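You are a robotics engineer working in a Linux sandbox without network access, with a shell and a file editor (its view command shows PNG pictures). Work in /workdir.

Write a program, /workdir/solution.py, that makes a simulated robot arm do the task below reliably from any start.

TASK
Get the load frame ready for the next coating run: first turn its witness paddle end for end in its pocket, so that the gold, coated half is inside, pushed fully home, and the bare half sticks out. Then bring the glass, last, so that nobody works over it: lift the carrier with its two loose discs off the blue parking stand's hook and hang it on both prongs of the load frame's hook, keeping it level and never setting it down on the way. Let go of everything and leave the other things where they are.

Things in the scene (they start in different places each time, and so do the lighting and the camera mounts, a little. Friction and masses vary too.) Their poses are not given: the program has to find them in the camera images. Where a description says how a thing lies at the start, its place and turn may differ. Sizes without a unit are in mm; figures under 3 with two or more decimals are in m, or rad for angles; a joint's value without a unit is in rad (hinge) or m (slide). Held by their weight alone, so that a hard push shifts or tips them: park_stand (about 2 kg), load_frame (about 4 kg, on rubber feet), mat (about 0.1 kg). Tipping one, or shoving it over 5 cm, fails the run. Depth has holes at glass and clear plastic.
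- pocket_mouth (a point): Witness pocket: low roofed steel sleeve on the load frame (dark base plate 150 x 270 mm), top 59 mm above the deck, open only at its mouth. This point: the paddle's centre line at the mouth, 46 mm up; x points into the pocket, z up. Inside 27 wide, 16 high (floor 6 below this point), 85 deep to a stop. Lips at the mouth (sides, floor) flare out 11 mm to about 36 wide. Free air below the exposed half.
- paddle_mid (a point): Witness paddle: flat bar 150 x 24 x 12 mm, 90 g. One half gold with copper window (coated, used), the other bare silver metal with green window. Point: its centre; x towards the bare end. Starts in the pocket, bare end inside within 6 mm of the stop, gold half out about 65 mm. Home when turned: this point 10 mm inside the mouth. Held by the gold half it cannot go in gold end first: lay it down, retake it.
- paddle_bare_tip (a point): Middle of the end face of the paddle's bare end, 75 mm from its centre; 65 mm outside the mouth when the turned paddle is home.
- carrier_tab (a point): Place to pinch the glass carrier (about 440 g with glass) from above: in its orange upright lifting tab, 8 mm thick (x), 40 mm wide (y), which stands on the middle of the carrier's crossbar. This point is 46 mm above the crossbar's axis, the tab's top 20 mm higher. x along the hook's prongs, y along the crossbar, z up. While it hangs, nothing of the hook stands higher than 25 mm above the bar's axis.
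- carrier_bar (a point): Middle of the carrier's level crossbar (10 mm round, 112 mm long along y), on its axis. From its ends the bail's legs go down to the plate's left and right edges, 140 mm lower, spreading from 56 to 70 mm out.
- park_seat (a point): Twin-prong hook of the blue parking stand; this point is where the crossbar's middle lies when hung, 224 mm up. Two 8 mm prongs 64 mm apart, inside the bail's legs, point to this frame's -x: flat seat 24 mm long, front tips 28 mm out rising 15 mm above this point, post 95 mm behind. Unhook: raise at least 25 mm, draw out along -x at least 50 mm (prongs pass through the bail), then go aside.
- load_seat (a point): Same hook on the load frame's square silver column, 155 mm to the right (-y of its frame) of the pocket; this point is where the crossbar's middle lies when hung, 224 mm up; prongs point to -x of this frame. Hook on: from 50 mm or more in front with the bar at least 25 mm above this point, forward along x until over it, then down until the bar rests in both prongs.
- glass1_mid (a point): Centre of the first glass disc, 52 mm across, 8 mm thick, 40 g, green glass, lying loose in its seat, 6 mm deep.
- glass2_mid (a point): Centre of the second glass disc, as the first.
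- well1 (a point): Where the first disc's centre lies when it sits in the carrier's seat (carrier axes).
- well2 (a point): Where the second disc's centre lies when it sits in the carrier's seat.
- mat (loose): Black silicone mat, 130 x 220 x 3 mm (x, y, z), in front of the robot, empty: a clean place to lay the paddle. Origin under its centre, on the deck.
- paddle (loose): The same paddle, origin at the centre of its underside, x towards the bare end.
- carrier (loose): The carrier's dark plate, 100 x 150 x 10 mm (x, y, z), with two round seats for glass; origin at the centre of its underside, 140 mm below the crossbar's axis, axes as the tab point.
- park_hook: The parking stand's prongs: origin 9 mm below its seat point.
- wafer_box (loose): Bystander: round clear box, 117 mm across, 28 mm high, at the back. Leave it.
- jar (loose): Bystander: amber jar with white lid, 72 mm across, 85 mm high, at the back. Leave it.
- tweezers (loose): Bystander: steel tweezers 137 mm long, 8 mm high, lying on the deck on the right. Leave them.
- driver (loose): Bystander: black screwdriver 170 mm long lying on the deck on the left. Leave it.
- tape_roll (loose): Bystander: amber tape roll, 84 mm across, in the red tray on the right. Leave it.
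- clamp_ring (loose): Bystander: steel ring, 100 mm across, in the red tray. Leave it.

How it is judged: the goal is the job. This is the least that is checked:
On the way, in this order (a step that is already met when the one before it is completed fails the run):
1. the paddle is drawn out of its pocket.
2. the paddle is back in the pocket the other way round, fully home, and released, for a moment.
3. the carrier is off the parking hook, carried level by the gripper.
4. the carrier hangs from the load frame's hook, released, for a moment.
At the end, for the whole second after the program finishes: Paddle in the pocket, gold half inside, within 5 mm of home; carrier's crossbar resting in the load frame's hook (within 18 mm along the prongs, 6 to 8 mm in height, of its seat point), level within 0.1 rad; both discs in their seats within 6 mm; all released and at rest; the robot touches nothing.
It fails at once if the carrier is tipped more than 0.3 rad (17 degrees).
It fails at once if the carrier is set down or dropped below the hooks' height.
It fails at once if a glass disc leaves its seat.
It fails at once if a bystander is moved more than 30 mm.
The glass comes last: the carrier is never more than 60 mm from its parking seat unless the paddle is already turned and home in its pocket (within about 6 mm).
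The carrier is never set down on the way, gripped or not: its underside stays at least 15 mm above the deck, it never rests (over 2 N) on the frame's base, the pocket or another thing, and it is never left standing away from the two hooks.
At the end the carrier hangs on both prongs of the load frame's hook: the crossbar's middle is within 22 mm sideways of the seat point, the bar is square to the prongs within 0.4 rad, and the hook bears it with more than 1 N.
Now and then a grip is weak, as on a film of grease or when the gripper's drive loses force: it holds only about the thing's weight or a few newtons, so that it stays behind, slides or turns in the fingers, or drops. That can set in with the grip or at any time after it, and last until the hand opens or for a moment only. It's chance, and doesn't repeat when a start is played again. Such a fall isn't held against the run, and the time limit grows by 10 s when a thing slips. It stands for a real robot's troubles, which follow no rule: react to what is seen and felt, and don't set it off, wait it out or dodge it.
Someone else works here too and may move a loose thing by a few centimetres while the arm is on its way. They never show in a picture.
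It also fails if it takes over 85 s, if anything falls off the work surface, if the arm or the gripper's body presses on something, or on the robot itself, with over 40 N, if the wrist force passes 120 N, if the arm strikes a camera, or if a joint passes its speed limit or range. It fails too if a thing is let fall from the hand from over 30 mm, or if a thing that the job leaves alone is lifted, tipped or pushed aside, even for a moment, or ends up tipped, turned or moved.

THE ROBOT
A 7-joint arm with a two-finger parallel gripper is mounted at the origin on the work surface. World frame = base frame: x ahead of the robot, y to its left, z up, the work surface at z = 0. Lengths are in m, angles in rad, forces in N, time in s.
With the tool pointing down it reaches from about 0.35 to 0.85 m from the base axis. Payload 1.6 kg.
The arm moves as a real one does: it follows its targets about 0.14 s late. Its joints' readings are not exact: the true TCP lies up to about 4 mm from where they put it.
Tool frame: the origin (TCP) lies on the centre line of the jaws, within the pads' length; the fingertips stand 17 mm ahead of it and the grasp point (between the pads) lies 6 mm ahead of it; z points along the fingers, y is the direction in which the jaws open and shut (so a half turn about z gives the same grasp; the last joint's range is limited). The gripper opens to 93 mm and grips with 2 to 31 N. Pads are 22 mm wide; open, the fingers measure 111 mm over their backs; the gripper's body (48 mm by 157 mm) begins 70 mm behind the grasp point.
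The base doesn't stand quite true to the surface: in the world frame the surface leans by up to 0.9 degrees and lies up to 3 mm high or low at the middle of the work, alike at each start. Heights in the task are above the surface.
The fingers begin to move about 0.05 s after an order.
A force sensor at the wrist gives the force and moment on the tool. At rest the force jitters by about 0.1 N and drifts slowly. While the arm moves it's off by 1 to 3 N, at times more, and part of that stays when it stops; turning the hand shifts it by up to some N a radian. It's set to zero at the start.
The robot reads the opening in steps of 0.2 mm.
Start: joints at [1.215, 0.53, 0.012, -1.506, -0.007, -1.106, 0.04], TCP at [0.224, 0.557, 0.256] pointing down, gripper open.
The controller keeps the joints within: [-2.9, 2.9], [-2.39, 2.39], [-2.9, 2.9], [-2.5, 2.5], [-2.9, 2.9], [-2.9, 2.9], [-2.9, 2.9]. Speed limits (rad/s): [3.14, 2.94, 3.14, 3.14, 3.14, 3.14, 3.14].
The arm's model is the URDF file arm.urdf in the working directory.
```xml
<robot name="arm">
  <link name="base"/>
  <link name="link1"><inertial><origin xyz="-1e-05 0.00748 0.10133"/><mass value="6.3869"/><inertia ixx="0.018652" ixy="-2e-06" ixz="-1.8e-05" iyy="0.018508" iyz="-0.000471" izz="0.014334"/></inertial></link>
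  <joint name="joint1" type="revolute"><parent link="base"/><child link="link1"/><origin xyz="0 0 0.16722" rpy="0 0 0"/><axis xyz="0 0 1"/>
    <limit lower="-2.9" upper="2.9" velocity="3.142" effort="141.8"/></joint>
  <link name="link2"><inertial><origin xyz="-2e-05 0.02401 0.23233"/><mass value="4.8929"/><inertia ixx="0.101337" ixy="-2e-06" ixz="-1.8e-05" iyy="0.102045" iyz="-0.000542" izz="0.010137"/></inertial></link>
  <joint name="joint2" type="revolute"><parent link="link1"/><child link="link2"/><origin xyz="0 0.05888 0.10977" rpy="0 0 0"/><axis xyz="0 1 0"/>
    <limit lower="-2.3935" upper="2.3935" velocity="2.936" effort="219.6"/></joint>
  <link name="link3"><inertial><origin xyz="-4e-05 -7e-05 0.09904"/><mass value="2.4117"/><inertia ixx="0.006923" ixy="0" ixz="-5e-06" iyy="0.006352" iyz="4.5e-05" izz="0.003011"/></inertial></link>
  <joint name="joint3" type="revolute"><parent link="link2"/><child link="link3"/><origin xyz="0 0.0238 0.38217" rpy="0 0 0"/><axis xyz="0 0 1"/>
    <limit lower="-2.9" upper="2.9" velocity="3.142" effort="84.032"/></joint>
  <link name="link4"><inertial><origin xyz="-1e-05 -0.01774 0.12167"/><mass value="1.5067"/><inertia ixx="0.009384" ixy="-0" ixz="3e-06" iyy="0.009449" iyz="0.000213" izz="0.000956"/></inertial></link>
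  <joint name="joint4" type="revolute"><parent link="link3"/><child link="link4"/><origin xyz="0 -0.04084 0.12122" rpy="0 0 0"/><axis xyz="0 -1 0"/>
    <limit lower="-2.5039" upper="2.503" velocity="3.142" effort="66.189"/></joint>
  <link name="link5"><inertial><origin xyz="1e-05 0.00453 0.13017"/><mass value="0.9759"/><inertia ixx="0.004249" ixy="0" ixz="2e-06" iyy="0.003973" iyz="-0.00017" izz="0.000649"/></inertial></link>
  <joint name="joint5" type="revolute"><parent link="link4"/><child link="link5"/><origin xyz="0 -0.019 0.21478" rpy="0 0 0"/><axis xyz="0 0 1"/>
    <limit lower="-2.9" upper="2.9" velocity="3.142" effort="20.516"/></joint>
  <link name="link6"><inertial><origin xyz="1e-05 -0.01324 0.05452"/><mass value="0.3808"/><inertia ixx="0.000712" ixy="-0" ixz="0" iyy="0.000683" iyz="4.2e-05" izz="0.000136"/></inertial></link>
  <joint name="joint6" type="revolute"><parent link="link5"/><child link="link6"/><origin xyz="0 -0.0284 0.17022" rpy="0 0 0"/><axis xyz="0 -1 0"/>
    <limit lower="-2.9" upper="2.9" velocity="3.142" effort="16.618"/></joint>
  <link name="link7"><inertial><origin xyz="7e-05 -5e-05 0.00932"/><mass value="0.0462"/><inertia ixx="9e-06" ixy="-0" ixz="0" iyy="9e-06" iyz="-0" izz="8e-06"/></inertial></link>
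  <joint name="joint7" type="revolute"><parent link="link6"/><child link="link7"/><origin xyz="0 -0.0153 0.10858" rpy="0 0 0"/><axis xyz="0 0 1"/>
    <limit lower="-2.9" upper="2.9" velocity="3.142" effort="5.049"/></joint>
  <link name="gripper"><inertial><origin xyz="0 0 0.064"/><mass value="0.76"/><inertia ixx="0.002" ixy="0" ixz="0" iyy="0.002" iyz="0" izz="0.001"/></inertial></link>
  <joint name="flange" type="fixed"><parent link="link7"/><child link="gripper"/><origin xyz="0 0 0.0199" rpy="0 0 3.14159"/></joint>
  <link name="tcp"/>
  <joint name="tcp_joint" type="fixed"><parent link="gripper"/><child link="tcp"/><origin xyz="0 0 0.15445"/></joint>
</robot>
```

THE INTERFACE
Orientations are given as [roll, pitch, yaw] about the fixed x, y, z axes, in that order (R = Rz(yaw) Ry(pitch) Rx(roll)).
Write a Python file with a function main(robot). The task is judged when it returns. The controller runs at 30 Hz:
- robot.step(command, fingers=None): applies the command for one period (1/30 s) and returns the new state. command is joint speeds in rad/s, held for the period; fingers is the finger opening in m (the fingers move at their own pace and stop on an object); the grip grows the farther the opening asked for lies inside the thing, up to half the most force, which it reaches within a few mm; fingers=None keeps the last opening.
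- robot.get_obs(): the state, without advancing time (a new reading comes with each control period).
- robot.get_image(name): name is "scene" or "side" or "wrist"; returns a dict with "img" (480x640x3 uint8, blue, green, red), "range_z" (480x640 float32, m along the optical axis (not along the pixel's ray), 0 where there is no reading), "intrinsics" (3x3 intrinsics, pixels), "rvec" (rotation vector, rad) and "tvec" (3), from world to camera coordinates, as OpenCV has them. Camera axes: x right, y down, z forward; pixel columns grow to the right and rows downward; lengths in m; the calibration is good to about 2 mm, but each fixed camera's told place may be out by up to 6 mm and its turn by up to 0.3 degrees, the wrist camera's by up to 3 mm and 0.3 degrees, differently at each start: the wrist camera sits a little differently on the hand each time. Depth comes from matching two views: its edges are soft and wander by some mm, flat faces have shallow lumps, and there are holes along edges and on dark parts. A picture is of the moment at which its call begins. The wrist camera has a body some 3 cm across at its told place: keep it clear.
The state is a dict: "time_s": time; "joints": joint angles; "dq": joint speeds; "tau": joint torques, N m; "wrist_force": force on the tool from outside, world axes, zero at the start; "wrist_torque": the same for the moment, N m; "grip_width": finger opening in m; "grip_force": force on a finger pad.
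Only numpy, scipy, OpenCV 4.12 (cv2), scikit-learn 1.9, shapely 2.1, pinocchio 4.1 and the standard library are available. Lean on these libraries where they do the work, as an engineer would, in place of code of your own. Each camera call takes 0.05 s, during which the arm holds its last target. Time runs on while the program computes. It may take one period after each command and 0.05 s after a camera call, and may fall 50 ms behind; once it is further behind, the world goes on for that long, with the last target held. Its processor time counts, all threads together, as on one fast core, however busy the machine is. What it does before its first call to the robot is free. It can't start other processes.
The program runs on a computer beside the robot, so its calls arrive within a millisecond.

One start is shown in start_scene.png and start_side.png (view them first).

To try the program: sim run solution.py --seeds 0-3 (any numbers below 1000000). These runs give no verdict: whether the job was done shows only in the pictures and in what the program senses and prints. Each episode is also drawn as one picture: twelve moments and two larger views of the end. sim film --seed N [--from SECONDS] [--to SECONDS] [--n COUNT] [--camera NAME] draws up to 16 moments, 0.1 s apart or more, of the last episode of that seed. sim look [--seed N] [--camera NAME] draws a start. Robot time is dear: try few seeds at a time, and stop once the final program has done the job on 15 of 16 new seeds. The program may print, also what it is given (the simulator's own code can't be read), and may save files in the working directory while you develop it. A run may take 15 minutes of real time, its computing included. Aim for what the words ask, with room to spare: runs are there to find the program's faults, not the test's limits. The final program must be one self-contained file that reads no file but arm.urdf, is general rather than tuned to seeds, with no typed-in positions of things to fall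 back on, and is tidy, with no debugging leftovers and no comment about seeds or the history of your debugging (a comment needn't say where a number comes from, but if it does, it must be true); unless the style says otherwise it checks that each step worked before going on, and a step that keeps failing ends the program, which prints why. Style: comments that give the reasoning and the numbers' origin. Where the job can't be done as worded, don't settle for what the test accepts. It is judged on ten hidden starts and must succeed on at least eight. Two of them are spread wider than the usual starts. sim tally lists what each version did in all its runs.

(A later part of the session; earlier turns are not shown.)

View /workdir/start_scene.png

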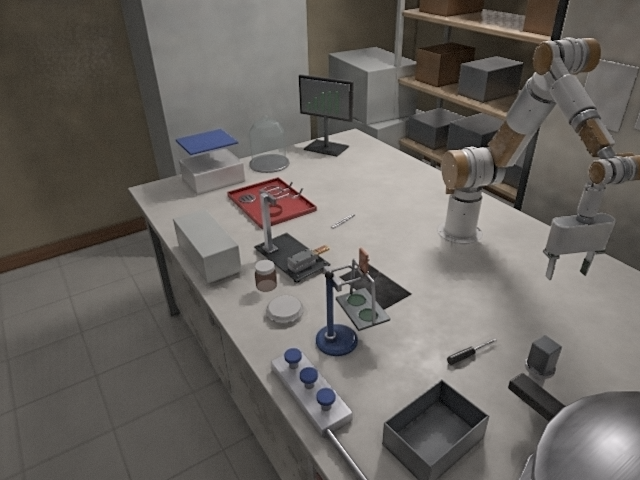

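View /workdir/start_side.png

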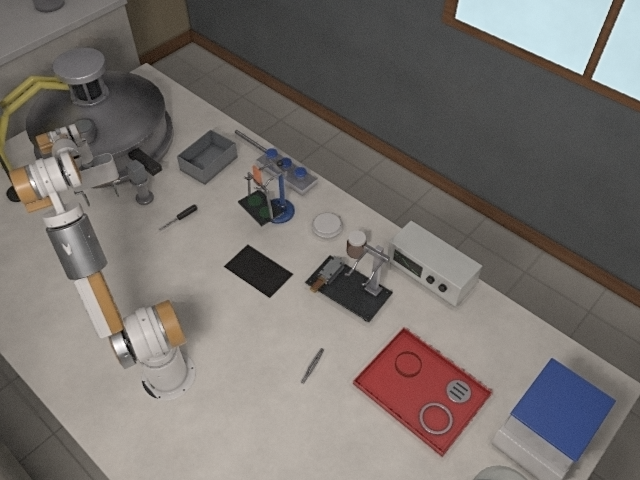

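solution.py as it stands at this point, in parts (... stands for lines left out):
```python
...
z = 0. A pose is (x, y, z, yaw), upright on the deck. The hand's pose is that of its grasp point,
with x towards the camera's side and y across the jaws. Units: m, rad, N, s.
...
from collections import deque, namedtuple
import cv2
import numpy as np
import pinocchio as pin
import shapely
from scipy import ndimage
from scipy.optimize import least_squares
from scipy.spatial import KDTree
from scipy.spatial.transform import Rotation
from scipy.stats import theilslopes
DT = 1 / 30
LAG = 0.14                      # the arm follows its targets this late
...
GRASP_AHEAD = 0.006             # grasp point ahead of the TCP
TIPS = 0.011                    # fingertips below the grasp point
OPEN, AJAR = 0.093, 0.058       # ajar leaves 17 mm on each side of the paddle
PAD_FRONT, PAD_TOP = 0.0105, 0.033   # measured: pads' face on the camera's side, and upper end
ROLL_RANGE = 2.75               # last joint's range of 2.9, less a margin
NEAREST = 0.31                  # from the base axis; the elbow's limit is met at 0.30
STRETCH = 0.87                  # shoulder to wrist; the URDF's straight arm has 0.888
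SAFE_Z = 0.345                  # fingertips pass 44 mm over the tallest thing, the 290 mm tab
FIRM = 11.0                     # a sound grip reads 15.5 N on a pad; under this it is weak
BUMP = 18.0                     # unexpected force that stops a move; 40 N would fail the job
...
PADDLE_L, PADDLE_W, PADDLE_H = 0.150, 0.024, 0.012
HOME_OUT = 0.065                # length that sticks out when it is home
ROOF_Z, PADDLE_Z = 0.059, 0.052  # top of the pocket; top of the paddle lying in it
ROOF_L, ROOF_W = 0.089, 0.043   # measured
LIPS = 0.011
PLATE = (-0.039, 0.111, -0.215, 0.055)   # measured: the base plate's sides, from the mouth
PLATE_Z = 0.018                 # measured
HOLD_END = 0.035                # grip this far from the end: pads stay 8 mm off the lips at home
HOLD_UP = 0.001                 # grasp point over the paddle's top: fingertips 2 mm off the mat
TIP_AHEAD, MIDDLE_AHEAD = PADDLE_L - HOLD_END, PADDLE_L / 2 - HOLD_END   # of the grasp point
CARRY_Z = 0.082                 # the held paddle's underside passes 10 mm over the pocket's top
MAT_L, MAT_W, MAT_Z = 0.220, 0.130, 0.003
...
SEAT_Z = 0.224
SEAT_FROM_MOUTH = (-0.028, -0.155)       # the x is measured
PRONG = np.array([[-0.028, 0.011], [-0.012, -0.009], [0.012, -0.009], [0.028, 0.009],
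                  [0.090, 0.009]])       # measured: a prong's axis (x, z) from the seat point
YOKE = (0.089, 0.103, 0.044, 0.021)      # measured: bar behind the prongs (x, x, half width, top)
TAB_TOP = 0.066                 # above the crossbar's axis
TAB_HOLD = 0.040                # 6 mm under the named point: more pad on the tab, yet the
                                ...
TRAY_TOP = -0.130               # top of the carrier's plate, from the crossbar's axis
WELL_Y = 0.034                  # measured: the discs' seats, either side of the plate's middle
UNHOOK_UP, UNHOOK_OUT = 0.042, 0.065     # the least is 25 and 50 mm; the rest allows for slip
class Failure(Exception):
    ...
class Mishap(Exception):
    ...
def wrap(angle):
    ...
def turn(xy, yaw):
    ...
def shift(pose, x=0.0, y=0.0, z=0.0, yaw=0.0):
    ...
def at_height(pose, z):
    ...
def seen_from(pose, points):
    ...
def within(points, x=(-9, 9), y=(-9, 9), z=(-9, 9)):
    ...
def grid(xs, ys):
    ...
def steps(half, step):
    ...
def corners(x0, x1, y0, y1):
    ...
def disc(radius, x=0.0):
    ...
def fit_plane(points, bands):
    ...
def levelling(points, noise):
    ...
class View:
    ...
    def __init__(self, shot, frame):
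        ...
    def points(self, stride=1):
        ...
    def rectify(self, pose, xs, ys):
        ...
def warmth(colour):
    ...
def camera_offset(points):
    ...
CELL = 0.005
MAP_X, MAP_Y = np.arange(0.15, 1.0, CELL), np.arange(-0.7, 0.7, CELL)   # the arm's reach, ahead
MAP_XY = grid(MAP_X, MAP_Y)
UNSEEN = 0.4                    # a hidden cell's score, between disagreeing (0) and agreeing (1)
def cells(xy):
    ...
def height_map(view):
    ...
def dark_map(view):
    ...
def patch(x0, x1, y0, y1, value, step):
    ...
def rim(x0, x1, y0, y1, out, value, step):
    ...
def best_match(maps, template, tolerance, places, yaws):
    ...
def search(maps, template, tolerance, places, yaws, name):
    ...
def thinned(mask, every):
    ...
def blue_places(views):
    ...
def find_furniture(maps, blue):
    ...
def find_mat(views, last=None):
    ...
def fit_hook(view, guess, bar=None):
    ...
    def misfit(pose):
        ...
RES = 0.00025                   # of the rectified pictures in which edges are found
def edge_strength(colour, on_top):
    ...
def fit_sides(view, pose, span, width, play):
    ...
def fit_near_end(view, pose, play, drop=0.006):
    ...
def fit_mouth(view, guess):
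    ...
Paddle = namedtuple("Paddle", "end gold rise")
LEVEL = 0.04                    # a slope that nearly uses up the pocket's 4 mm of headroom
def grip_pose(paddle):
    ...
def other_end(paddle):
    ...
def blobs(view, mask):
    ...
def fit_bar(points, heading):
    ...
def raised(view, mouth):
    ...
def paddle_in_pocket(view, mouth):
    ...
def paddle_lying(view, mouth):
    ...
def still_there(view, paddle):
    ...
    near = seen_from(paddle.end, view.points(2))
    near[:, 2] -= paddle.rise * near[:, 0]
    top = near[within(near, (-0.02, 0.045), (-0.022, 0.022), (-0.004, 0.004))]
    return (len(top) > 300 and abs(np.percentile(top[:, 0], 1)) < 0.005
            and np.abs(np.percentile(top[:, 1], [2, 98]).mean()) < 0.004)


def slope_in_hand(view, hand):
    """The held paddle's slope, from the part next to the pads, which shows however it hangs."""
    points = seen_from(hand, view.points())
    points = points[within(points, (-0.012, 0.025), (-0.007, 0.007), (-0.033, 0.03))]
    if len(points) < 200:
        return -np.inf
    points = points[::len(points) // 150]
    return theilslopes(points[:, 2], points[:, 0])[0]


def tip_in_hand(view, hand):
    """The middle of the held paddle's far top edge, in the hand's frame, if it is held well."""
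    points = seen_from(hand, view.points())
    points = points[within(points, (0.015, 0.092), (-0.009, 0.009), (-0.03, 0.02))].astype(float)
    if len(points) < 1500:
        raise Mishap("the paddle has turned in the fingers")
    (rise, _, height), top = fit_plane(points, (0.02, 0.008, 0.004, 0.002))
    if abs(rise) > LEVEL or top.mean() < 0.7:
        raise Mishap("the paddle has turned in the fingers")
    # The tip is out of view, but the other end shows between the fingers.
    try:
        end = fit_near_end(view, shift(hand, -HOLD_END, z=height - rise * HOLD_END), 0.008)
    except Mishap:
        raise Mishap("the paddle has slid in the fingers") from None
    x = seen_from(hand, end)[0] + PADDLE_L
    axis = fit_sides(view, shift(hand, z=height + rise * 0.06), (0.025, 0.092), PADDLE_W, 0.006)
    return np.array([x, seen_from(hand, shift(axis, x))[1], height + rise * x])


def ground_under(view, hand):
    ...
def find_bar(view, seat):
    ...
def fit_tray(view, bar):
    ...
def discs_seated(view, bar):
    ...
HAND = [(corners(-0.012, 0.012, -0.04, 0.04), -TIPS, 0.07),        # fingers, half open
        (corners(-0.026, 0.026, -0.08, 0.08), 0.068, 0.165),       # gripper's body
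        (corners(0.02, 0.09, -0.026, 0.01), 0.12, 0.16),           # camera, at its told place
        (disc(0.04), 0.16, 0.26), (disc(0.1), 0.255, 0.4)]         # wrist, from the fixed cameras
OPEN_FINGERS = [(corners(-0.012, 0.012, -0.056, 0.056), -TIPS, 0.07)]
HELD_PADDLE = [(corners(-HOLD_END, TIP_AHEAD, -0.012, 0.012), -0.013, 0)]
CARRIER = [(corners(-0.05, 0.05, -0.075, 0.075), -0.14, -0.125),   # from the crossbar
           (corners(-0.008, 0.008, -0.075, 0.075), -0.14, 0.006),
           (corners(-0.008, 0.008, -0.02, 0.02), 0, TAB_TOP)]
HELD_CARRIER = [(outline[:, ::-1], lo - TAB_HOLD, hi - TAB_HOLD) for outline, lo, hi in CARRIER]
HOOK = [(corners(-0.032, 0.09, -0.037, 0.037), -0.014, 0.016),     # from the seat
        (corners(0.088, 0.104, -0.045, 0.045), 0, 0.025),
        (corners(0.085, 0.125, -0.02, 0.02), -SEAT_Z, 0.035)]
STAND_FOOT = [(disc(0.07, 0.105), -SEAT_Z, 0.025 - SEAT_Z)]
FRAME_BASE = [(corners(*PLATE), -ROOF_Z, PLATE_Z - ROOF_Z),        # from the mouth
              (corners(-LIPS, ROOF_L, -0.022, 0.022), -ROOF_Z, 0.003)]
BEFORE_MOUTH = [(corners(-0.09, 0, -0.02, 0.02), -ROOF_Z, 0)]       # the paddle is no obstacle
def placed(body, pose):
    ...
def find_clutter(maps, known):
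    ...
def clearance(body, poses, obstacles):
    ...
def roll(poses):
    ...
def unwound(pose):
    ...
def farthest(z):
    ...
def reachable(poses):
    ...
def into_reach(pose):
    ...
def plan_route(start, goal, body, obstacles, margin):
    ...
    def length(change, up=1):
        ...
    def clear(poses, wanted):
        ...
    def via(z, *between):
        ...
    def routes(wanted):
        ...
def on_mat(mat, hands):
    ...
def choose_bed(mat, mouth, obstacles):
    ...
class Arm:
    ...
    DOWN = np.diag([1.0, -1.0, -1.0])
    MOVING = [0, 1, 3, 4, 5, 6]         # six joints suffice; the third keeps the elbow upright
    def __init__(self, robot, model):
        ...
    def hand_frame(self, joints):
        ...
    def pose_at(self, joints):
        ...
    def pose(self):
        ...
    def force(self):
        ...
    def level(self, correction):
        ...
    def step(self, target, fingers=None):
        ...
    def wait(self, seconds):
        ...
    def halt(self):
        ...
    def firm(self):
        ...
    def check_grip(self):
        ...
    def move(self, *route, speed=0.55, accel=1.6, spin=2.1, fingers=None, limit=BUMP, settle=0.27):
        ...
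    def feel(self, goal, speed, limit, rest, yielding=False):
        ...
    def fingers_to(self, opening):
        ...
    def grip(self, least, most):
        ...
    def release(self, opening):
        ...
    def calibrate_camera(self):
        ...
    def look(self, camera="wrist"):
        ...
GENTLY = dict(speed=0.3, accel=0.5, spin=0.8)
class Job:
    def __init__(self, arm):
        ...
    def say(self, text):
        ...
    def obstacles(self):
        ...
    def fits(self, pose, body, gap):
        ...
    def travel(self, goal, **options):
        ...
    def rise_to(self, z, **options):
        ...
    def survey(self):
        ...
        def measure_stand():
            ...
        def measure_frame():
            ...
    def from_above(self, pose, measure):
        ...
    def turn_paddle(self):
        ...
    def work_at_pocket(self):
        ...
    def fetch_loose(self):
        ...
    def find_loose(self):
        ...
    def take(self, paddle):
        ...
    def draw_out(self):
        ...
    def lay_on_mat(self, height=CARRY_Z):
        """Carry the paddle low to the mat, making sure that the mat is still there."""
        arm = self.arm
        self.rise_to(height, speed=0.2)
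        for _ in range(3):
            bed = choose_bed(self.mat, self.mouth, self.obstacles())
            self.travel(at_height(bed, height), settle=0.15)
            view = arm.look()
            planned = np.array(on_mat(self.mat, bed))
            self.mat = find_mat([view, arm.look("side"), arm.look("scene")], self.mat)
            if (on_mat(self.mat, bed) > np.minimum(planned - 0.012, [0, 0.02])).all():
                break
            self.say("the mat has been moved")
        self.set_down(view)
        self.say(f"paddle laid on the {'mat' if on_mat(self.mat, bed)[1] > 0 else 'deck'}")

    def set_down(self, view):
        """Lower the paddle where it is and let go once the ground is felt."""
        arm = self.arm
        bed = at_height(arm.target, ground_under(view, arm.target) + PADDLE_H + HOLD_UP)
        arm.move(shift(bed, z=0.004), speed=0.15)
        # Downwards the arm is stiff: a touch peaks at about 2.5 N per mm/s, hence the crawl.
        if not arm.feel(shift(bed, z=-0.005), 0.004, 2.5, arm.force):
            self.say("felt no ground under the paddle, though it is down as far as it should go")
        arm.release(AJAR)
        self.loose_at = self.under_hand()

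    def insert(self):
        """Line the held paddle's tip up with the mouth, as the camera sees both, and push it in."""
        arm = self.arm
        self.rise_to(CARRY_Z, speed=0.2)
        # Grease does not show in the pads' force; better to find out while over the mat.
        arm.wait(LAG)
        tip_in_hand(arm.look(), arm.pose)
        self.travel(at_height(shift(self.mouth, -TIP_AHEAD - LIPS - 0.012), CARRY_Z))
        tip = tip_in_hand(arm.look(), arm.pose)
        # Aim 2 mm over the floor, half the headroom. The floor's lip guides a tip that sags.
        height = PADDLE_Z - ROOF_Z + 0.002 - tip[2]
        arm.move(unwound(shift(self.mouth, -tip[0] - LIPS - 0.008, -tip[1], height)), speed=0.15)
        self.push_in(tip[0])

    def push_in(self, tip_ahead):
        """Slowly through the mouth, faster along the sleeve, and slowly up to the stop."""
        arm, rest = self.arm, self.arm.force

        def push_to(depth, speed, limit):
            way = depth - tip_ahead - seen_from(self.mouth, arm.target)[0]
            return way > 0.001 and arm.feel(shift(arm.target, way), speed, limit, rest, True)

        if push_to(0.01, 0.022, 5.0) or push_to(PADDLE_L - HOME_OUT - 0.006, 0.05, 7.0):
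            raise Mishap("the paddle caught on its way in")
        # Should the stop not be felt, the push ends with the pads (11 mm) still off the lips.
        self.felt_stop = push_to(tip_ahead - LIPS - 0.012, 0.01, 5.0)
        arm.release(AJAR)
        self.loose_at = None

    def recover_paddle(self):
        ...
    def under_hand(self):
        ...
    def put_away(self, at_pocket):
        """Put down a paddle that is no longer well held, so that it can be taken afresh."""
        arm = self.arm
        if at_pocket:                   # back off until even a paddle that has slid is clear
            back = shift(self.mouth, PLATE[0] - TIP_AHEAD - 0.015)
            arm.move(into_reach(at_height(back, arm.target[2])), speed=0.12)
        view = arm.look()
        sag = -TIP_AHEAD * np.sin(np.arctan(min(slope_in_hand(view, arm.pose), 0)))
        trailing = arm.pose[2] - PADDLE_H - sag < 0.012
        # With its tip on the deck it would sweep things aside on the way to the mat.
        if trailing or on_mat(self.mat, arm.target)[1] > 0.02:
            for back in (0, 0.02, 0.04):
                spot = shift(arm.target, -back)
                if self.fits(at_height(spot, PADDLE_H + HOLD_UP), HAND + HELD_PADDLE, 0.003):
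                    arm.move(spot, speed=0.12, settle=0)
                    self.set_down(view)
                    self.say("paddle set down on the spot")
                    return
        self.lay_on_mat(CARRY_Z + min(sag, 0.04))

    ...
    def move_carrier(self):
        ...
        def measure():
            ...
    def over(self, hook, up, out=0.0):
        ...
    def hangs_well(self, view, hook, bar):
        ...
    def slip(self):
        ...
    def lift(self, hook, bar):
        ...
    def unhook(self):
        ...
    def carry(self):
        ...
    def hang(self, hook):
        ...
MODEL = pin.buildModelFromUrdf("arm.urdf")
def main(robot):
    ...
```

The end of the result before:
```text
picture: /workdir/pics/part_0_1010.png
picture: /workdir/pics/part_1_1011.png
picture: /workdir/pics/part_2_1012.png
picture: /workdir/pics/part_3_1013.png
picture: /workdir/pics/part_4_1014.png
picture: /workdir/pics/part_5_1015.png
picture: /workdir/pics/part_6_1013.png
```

```bash
cd /workdir; python3 - <<'E'
import cv2,glob,numpy as np
o=[]
for i in range(6):
    im=cv2.imread('pics/part_%d_%d.png'%(i,1010+i));print(im.shape);w=im.shape[1]//(2 if im.shape[1]/im.shape[0]<3 else 4)
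    a,b=im[:,:w],im[:,w:2*w];d=cv2.absdiff(cv2.GaussianBlur(a,(3,3),0),cv2.GaussianBlur(b,(3,3),0))
    o.append(cv2.resize(np.hstack([b,np.clip(d.astype(int)*4,0,255).astype('u1')]),(960,360),interpolation=cv2.INTER_AREA))
cv2.imwrite('pics/a.png',np.vstack([np.hstack(o[i:i+2]) for i in(0,2,4)]))
E
```

View /workdir/pics/a.png

View /workdir/pics/part_6_1013.png

```text
(450, 1200, 3)
(450, 1200, 3)
(450, 1200, 3)
(450, 1200, 3)
(450, 1200, 3)
(450, 1200, 3)
```

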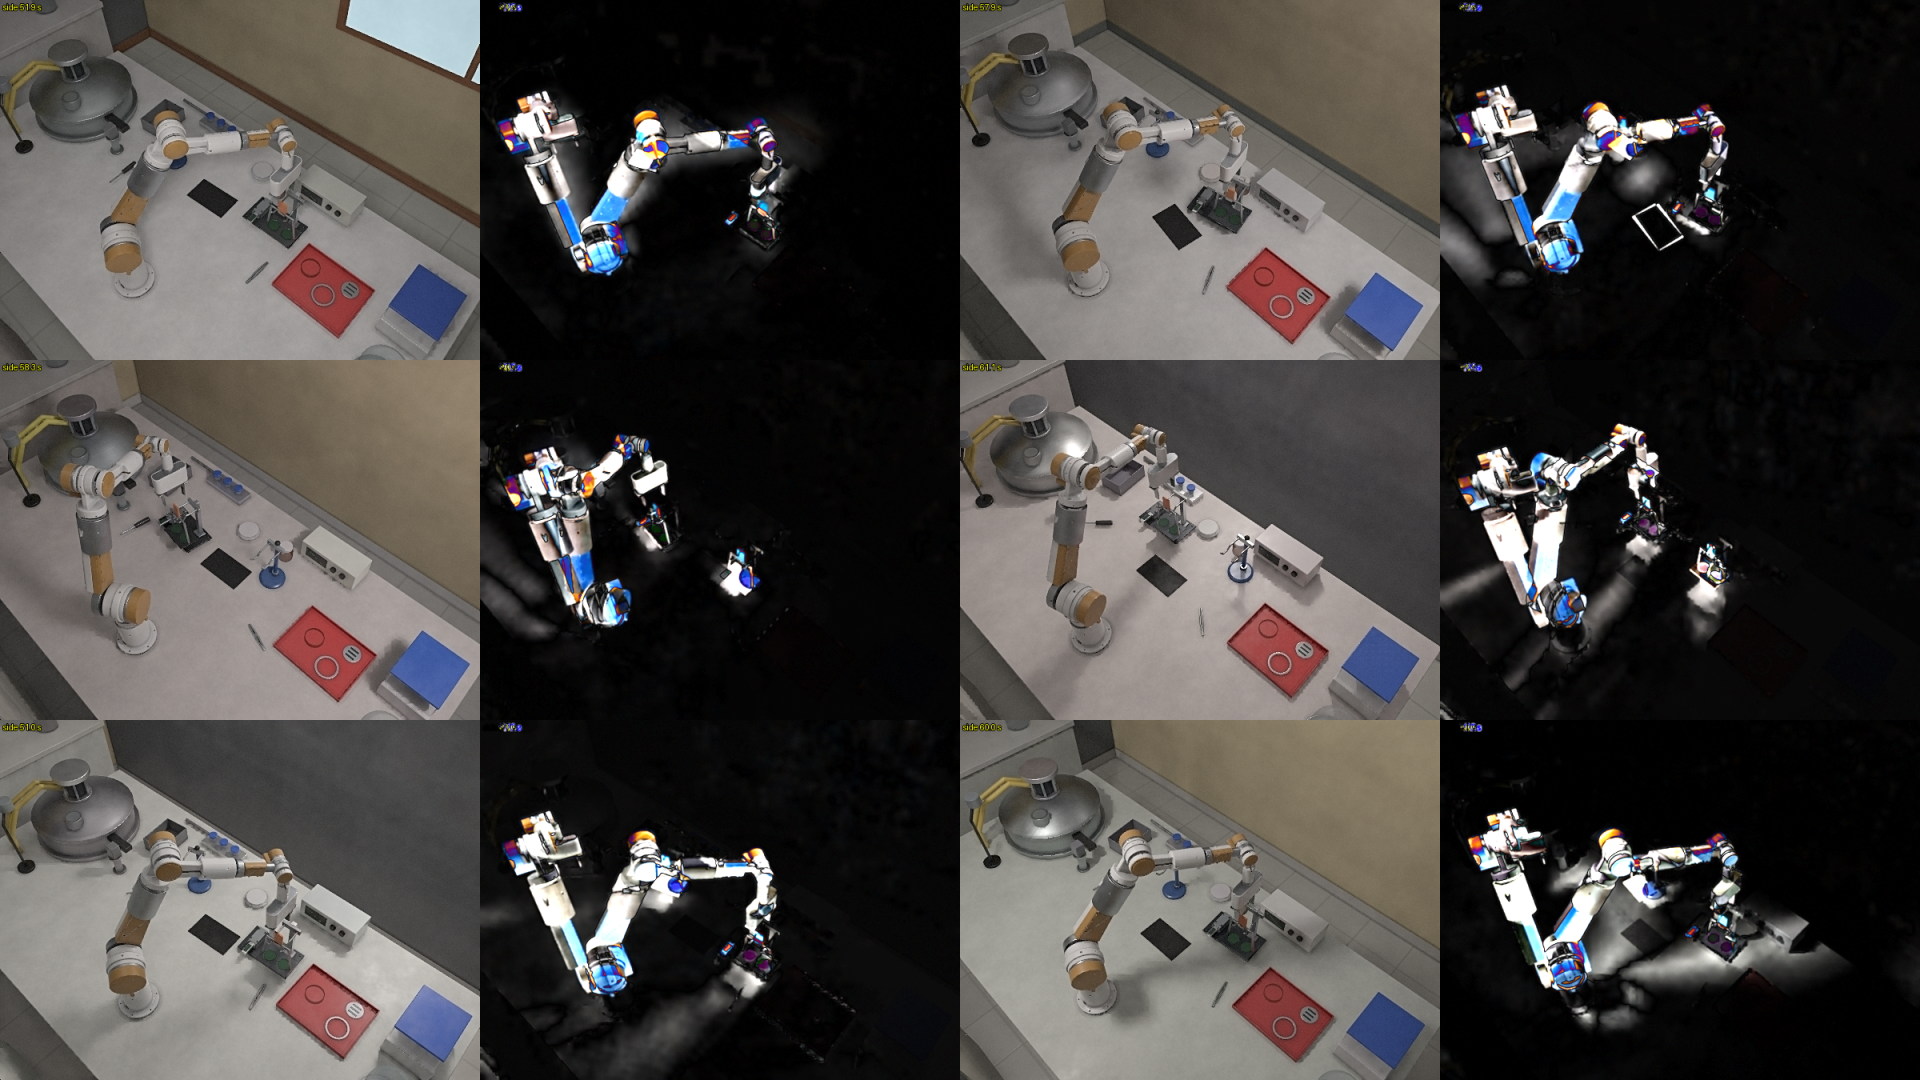

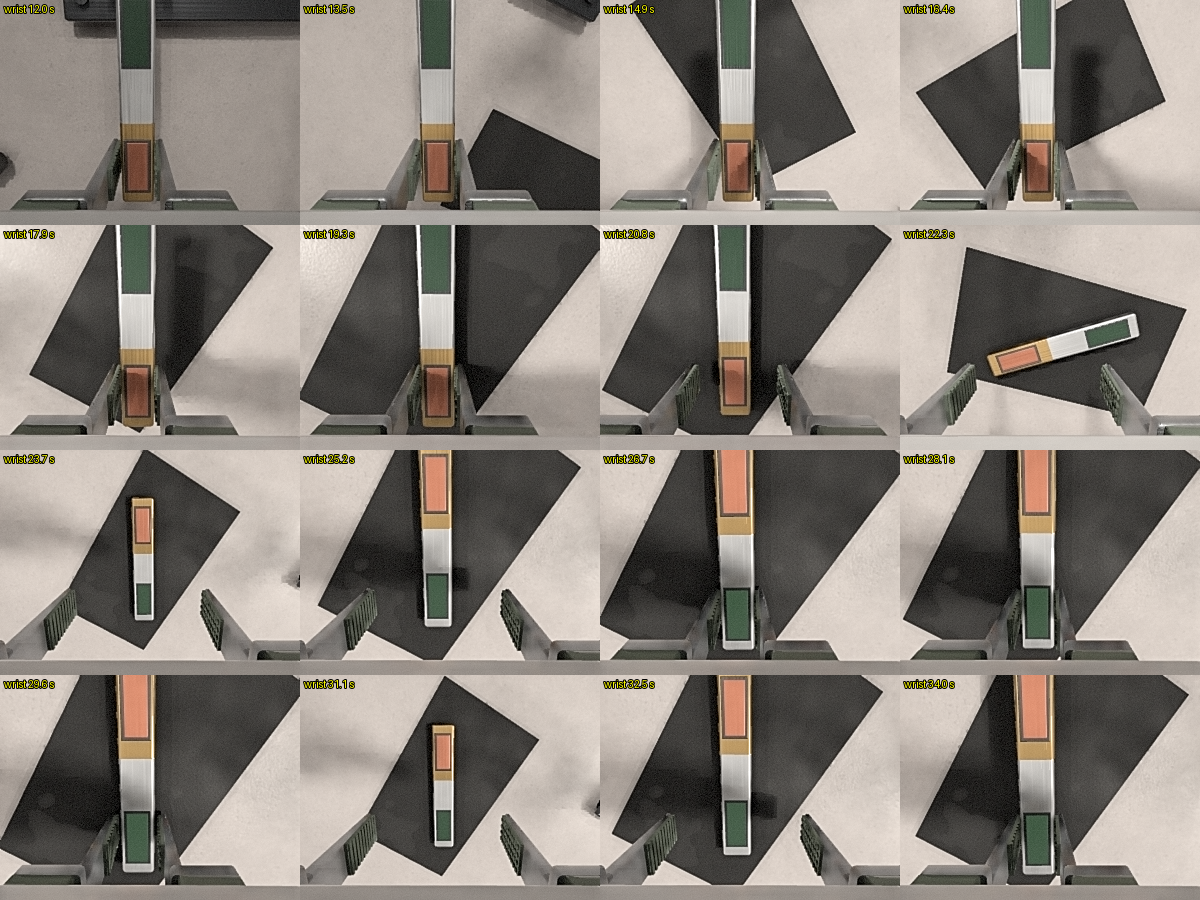

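```bash
cd /workdir; sim film --seed 1011 --camera wrist --from 20.7 --to 25.2 --n 16
```

View /workdir/pics/part_7_1011.png

```text
picture: /workdir/pics/part_7_1011.png
```

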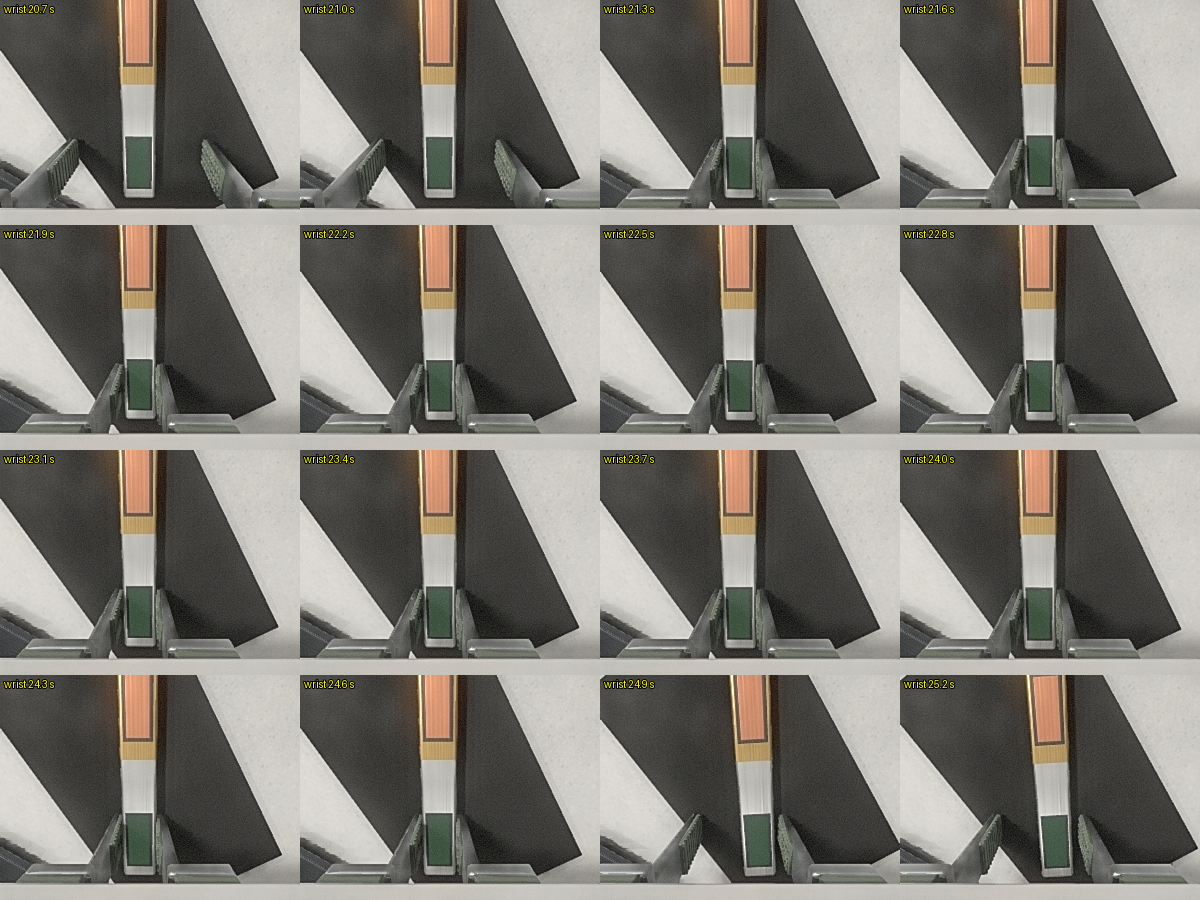

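```bash
cd /workdir; python3 - <<'E'
exec(open('dev/L.py').read())
class R:
    def get_obs(_): return dict(joints=np.array([1.215,.53,.012,-1.506,-.007,-1.106,.04]))
a=Arm(R(),MODEL)
for f in sorted(glob.glob('data/r_*'),key=os.path.getmtime):
    L=pickle.load(open(f,'rb'))['log'];out=[]
    for i in range(4,len(L)):
        o,p=L[i][0],L[i-1][0];a.deck=L[i][2]
        if (o['grip_force']>.5)!=(p['grip_force']>.5):
            z=a.pose_at(p['joints'])[2]*1000
            if z<30: out.append(('G%.1f'%z) if o['grip_force']>.5 else 'R%.1f(g%.0f,F%.0f)'%(z,L[i-3][0]['grip_force'],L[i-3][0]['wrist_force'][2]))
    print(f[7:-4],*out)
E
```

```text
217432834 R17.6(g16,F8) G17.7
217722447
217821101 R18.8(g15,F8) G18.3
217825766 R16.4(g15,F4) G17.8
217845024 R18.5(g16,F9) G17.9 R26.4(g6,F-1) G17.9
218513043 R18.0(g15,F7) G17.7
218518352 R18.2(g16,F10) G17.9
218521061 R20.2(g16,F9) G20.4
218535339 R17.5(g15,F8) G17.1 R17.7(g16,F7) G17.4
218665278 G19.1 R20.5(g16,F3) G17.0 R15.1(g2,F4) G17.0
218711621 G15.2
218795978 R18.3(g16,F8) G17.7 G19.8 R21.4(g15,F2) G18.0 R20.0(g16,F8) G18.0
218888106 R18.9(g15,F9) G18.6 R20.0(g16,F9) G18.6 R18.6(g5,F7) G18.6
219223390 R17.7(g15,F7) G17.2 G15.7 R15.6(g6,F11) G14.3
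219376040 R19.2(g16,F9) G18.5
219597093 R18.9(g15,F9) G18.1 R27.8(g6,F11) G18.0
219814478 R19.0(g15,F9) G18.4 R16.0(g3,F7) G18.4 R16.0(g2,F5) G18.3
220090019 R18.8(g15,F10) G18.2
```

```bash
cd /workdir; python3 - <<'E'
exec(open('dev/ed.py').read())
between("    def set_down(","    def insert(",'''    def set_down(self, view):
        """Lower the paddle where it is and let go once the ground is felt."""
        arm = self.arm
        bed = at_height(arm.target, ground_under(view, arm.target) + PADDLE_H + HOLD_UP)
        # A sagging paddle lands tip first. The hand then follows an arc about that tip, which
        # would otherwise shove the mat ahead of it.
        sag = min(sag_in_hand(view, arm.pose),
                  np.arcsin(np.clip((arm.pose[2] - bed[2]) / TIP_AHEAD, 0, 1)))
        arc = [shift(bed, TIP_AHEAD * (np.cos(sag) - np.cos(angle)),
                     z=max(TIP_AHEAD * np.sin(angle), 0.004))
               for angle in np.linspace(0, sag, 1 + round(sag / 0.2))[::-1]]
        arm.move(*arc, speed=0.15)
        # Downwards the arm is stiff: a touch peaks at about 2.5 N per mm/s, hence the crawl.
        if not arm.feel(shift(arc[-1], z=-0.009), 0.004, 2.5, arm.force):
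            self.say("felt no ground under the paddle, though it is down as far as it should go")
        self.let_go()
        self.loose_at = self.under_hand()

    def let_go(self):
        """Ease off before opening: fingertips that press on the mat would drag it along."""
        self.arm.held = None
        self.arm.move(shift(self.arm.target, z=0.0012), settle=0.2)
        self.arm.release(AJAR)

''')
between("def slope_in_hand","def tip_in_hand",'''def sag_in_hand(view, hand):
    """The angle at which the held paddle hangs, from the part next to the pads."""
    points = seen_from(hand, view.points())
    points = points[within(points, (-0.012, 0.025), (-0.007, 0.007), (-0.033, 0.03))]
    if len(points) < 200:               # too steep to show from above
        return np.pi / 2
    points = points[::len(points) // 150]
    return max(-np.arctan(theilslopes(points[:, 2], points[:, 0])[0]), 0)


''')
rep("sag = -TIP_AHEAD * np.sin(np.arctan(min(slope_in_hand(view, arm.pose), 0)))","sag = TIP_AHEAD * np.sin(sag_in_hand(view, arm.pose))")
rep('''        arm.release(AJAR)
        self.rise_to(CARRY_Z + 0.01''','''        self.let_go()
        self.rise_to(CARRY_Z + 0.01''')
rep('''                    arm.move(spot, speed=0.12, settle=0)
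                    self.set_down(view)
''','''                    if back:
                        arm.move(spot, speed=0.12)
                        view = arm.look()
                    self.set_down(view)
''')
rep('self.say("the mat has been moved")','self.say("the mat is not where it was expected")')
save()
E
. dev/mk.sh
mk I "not J.gold_held and a.pose[2]>0.019 and a.pose[2]<0.03" 0.02385 999
mk J "not J.gold_held and a.pose[2]>0.07" 0.02392 999
sim run dev/f_I.py --seeds 1011; cat > dev/rel.py <<'E'
exec(open('dev/L.py').read())
D=load();L=D['log'];t=[L[i][0]['time_s'] for i in range(1,len(L)) if L[i][0]['grip_force']<.5<L[i-1][0]['grip_force']];print(t);trace(D,t[1]-float(sys.argv[1]),t[1]+.15,4)
E
python3 dev/rel.py 1.2; sim run dev/f_J.py --seeds 1011; python3 dev/rel.py 4; sim tally | tail -3;  sim film --seed 1011 --camera wrist --from 21.5 --to 27.5 --n 16
```

View /workdir/pics/part_8_1011.png

```text
seed 1011: ran (41.48 s, 0.18 s of it while the program computed)
  peaks (forces smoothed over 0.04 s; joint_speed as a share of its limit): {'wrist_N': 10.64, 'joint_speed': 0.66}
  printed:
     10.8 s  paddle drawn out
     15.7 s  paddle laid on the mat
       INJECT at 21.9
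     22.5 s  the grip has gone weak; trying again
     25.9 s  paddle set down on the spot
     40.1 s  paddle turned and home, 63.3 mm showing
     40.1 s  done
    data/r_221258566.pkl eye [-0.4214  0.7567  0.4292]
seed 1011 drawn, picture: /workdir/pics/film_58_1011.png
1 run
[15.3333, 25.45, 38.65]
24.25 [476.7 -60.5  19.7] -2.345 lead [ 0.1 -0.  -0.4] F [ 0.1  0.  -1. ] M [-0.01   0.029  0.004] w 24.0 g 4.7
24.38 [476.7 -60.5  19.2] -2.345 lead [ 0.  -0.  -0.4] F [ 0.  -0.2 -0.8] M [-0.009  0.032  0.003] w 24.0 g 4.7
24.52 [476.7 -60.5  18.6] -2.345 lead [ 0.  -0.  -0.4] F [ 0.2  0.  -1.1] M [-0.006  0.032  0.005] w 24.0 g 4.7
24.65 [476.7 -60.5  18.3] -2.345 lead [ 0.1 -0.  -0.6] F [ 0.2 -1.5  8.1] M [-0.245  0.05  -0.001] w 24.0 g 4.8
24.78 [476.7 -60.5  18.3] -2.345 lead [-0.  0.  0.] F [ 0.2 -1.8  8.3] M [-0.293  0.034  0.002] w 24.0 g 4.8
24.92 [476.7 -60.5  18.3] -2.345 lead [-0. -0.  0.] F [ 0.1 -2.   8.3] M [-0.301  0.036  0.006] w 24.0 g 4.8
25.05 [476.7 -60.5  18.3] -2.345 lead [-0.  -0.   0.1] F [-0.1 -2.   8.4] M [-0.298  0.033  0.005] w 24.0 g 4.8
25.18 [476.7 -60.5  18.4] -2.345 lead [-0.   0.   1.1] F [ 0.2 -0.4 -0.8] M [-0.016  0.032  0.007] w 24.0 g 4.7
25.32 [476.5 -60.5  18.9] -2.345 lead [-0.2  0.2  0.6] F [ 0.3 -0.4 -1. ] M [-0.002  0.026  0.012] w 24.0 g 4.7
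25.45 [476.5 -60.5  19.3] -2.345 lead [-0.1  0.1  0.2] F [ 0.1 -0.2  0.1] M [ 0.002 -0.009 -0.001] w 25.1 g 0.0
25.58 [476.6 -60.5  19.4] -2.345 lead [-0.1  0.1  0.1] F [ 0.2 -0.3  0.2] M [-0.006 -0.002  0.001] w 52.4 g 0.0
seed 1011: ran (41.73 s, 0.18 s of it while the program computed)
  peaks (forces smoothed over 0.04 s; joint_speed as a share of its limit): {'wrist_N': 10.68, 'joint_speed': 0.66}
  printed:
     10.8 s  paddle drawn out
     15.7 s  paddle laid on the mat
       INJECT at 22.2583
     22.9 s  the grip has gone weak; trying again
     26.2 s  paddle set down on the spot
     40.4 s  paddle turned and home, 63.5 mm showing
     40.4 s  done
    data/r_221400934.pkl eye [-0.4214  0.7567  0.4292]
seed 1011 drawn, picture: /workdir/pics/film_59_1011.png
1 run
[15.325, 25.7917, 38.8917]
21.79 [476.6 -60.6  18.3] -2.346 lead [ 0.  -0.1  0.7] F [ 0.3 -0.1  0.5] M [0.001 0.028 0.006] w 23.9 g 15.5
21.93 [475.4 -60.6  20.9] -2.346 lead [-0.8  0.8 10.9] F [ 0.2 -0.4 -1.4] M [-0.001  0.039  0.006] w 23.9 g 15.5
22.06 [473.8 -60.6  37.2] -2.346 lead [-1.9  1.9 19.8] F [ 0.5 -0.1 -2. ] M [-0.019  0.013  0.004] w 23.9 g 15.5
22.19 [475.8 -60.9  63.5] -2.346 lead [-0.7  0.2 13.8] F [ 0.8 -0.5  0.4] M [-0.006  0.029  0.004] w 23.9 g 15.5
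22.32 [477.6 -61.1  81.1] -2.347 lead [ 0.4 -1.2  0.9] F [ 0.1 -0.7 -0.2] M [-0.006  0.027  0.009] w 23.9 g 15.5
22.51 [476.  -61.   81.8] -2.347 lead [-0.6  0.   0.2] F [-0.1  0.1 -0.5] M [-0.012  0.006  0.001] w 24.0 g 2.4
22.64 [475.5 -60.9  80.7] -2.347 lead [-0.9  0.4  1.3] F [-0.2 -0.4 -2. ] M [-0.022  0.116  0.014] w 24.0 g 2.3
22.77 [475.7 -60.8  80.9] -2.347 lead [-0.7  0.3  1.1] F [ 0.5 -0.3 -0.8] M [-0.023 -0.044  0.001] w 24.0 g 2.3
22.91 [476.1 -60.7  81.4] -2.346 lead [-0.4  0.2  0.6] F [ 0.5 -0.  -1.1] M [-0.015  0.005  0.007] w 24.0 g 2.3
23.09 [476.4 -60.6  81.9] -2.346 lead [-0.1  0.  -0.1] F [ 0.4 -0.2 -0.8] M [-0.013  0.004  0.004] w 24.0 g 2.3
23.23 [476.7 -60.5  81.8] -2.346 lead [-1.9 -0.1 -4.2] F [ 0.9 -0.3 -0.4] M [-0.03  -0.038 -0.007] w 24.0 g 2.3
23.36 [481.  -57.2  74.5] -2.348 lead [ -4.4  -0.9 -11.7] F [-0.3 -1.   0.1] M [-0.088  0.044 -0.029] w 24.0 g 3.0
23.49 [484.5 -52.5  59.1] -2.346 lead [ -3.2  -0.2 -10.7] F [-0.3  0.3 -0.1] M [0.018 0.055 0.027] w 24.0 g 2.4
23.62 [486.9 -49.2  43.7] -2.345 lead [-2.   0.5 -7.4] F [-0.3 -0.5 -0. ] M [0.029 0.05  0.015] w 24.0 g 2.4
23.76 [488.9 -47.6  30.9] -2.346 lead [-1.2  0.2 -8.5] F [-0.2 -0.5 -0.3] M [-0.037  0.036 -0.018] w 24.0 g 2.4
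23.89 [488.6 -46.9  21.6] -2.346 lead [-1.   0.8  0.5] F [-0.3 -0.  -0.2] M [0.027 0.02  0.028] w 24.0 g 2.4
24.02 [489.3 -47.   21.6] -2.346 lead [-0.5  0.3  0.5] F [ 0.4 -0.  -0.9] M [-0.022  0.007  0.004] w 24.0 g 2.4
24.16 [490.1 -47.   22.6] -2.346 lead [ 0.1 -0.3 -0.6] F [ 0.1 -0.2 -0.9] M [-0.016  0.008 -0.002] w 24.0 g 2.4
24.29 [490.3 -47.   22.6] -2.346 lead [ 0.2 -0.4 -1. ] F [ 0.2 -0.1 -0.7] M [-0.016  0.002 -0.001] w 24.0 g 2.4
24.43 [490.4 -46.9  22.3] -2.346 lead [ 0.3 -0.4 -1.2] F [ 0.3 -0.3 -0.5] M [-0.013 -0.007  0.007] w 24.0 g 2.4
24.56 [490.3 -46.9  21.4] -2.346 lead [ 0.3 -0.3 -0.8] F [-0.2 -0.2 -0.4] M [0.013 0.029 0.013] w 24.0 g 2.3
24.69 [490.2 -46.9  20.6] -2.346 lead [ 0.2 -0.2 -0.5] F [-0.1 -0.4 -0.5] M [0.016 0.031 0.023] w 24.0 g 2.3
24.82 [490.2 -46.9  20. ] -2.346 lead [ 0.2 -0.2 -0.5] F [-0.  -0.1 -0.4] M [0.008 0.033 0.018] w 24.0 g 2.3
24.96 [490.2 -46.9  19.5] -2.346 lead [ 0.2 -0.2 -0.5] F [ 0.  -0.3  2. ] M [-0.058  0.031  0.014] w 24.0 g 2.4
25.09 [490.2 -46.9  19.4] -2.346 lead [-0.  -0.   0.1] F [ 0.2 -1.   4.5] M [-0.105  0.011  0.01 ] w 24.0 g 2.5
25.23 [490.2 -46.9  19.4] -2.346 lead [-0.  -0.   0.1] F [ 0.2 -0.8  2.7] M [-0.087  0.025  0.016] w 24.0 g 2.5
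25.36 [490.2 -46.9  19.4] -2.346 lead [-0.  -0.   0.1] F [ 0.2 -0.5  1.3] M [-0.04   0.052  0.016] w 24.0 g 2.4
25.49 [490.1 -46.9  19.4] -2.346 lead [-0.1  0.   1. ] F [ 0.2  0.1 -0.1] M [0.026 0.045 0.017] w 24.0 g 2.4
25.62 [489.8 -46.9  19.9] -2.346 lead [-0.3  0.2  0.8] F [ 0.6 -0.5 -0.5] M [-0.01   0.009 -0.001] w 24.0 g 2.4
25.76 [490.  -46.9  20.5] -2.345 lead [-0.2  0.1  0.2] F [ 0.3 -0.3 -0.7] M [-0.012  0.013  0.   ] w 24.0 g 2.4
25.89 [490.2 -46.9  20.7] -2.346 lead [-0. -0.  0.] F [ 0.2 -0.1 -0.1] M [-0.004 -0.005 -0.002] w 47.0 g 0.0
version 19, dev/f_I.py: 1 runs, on seeds 1011; peak wrist force 11 N, highest fall 0 mm, largest shift of a thing to be left alone 0 mm
version 20, dev/f_J.py: 1 runs, on seeds 1011; peak wrist force 11 N, highest fall 0 mm, largest shift of a thing to be left alone 0 mm
The program as it stands hasn't run.
picture: /workdir/pics/part_8_1011.png
```

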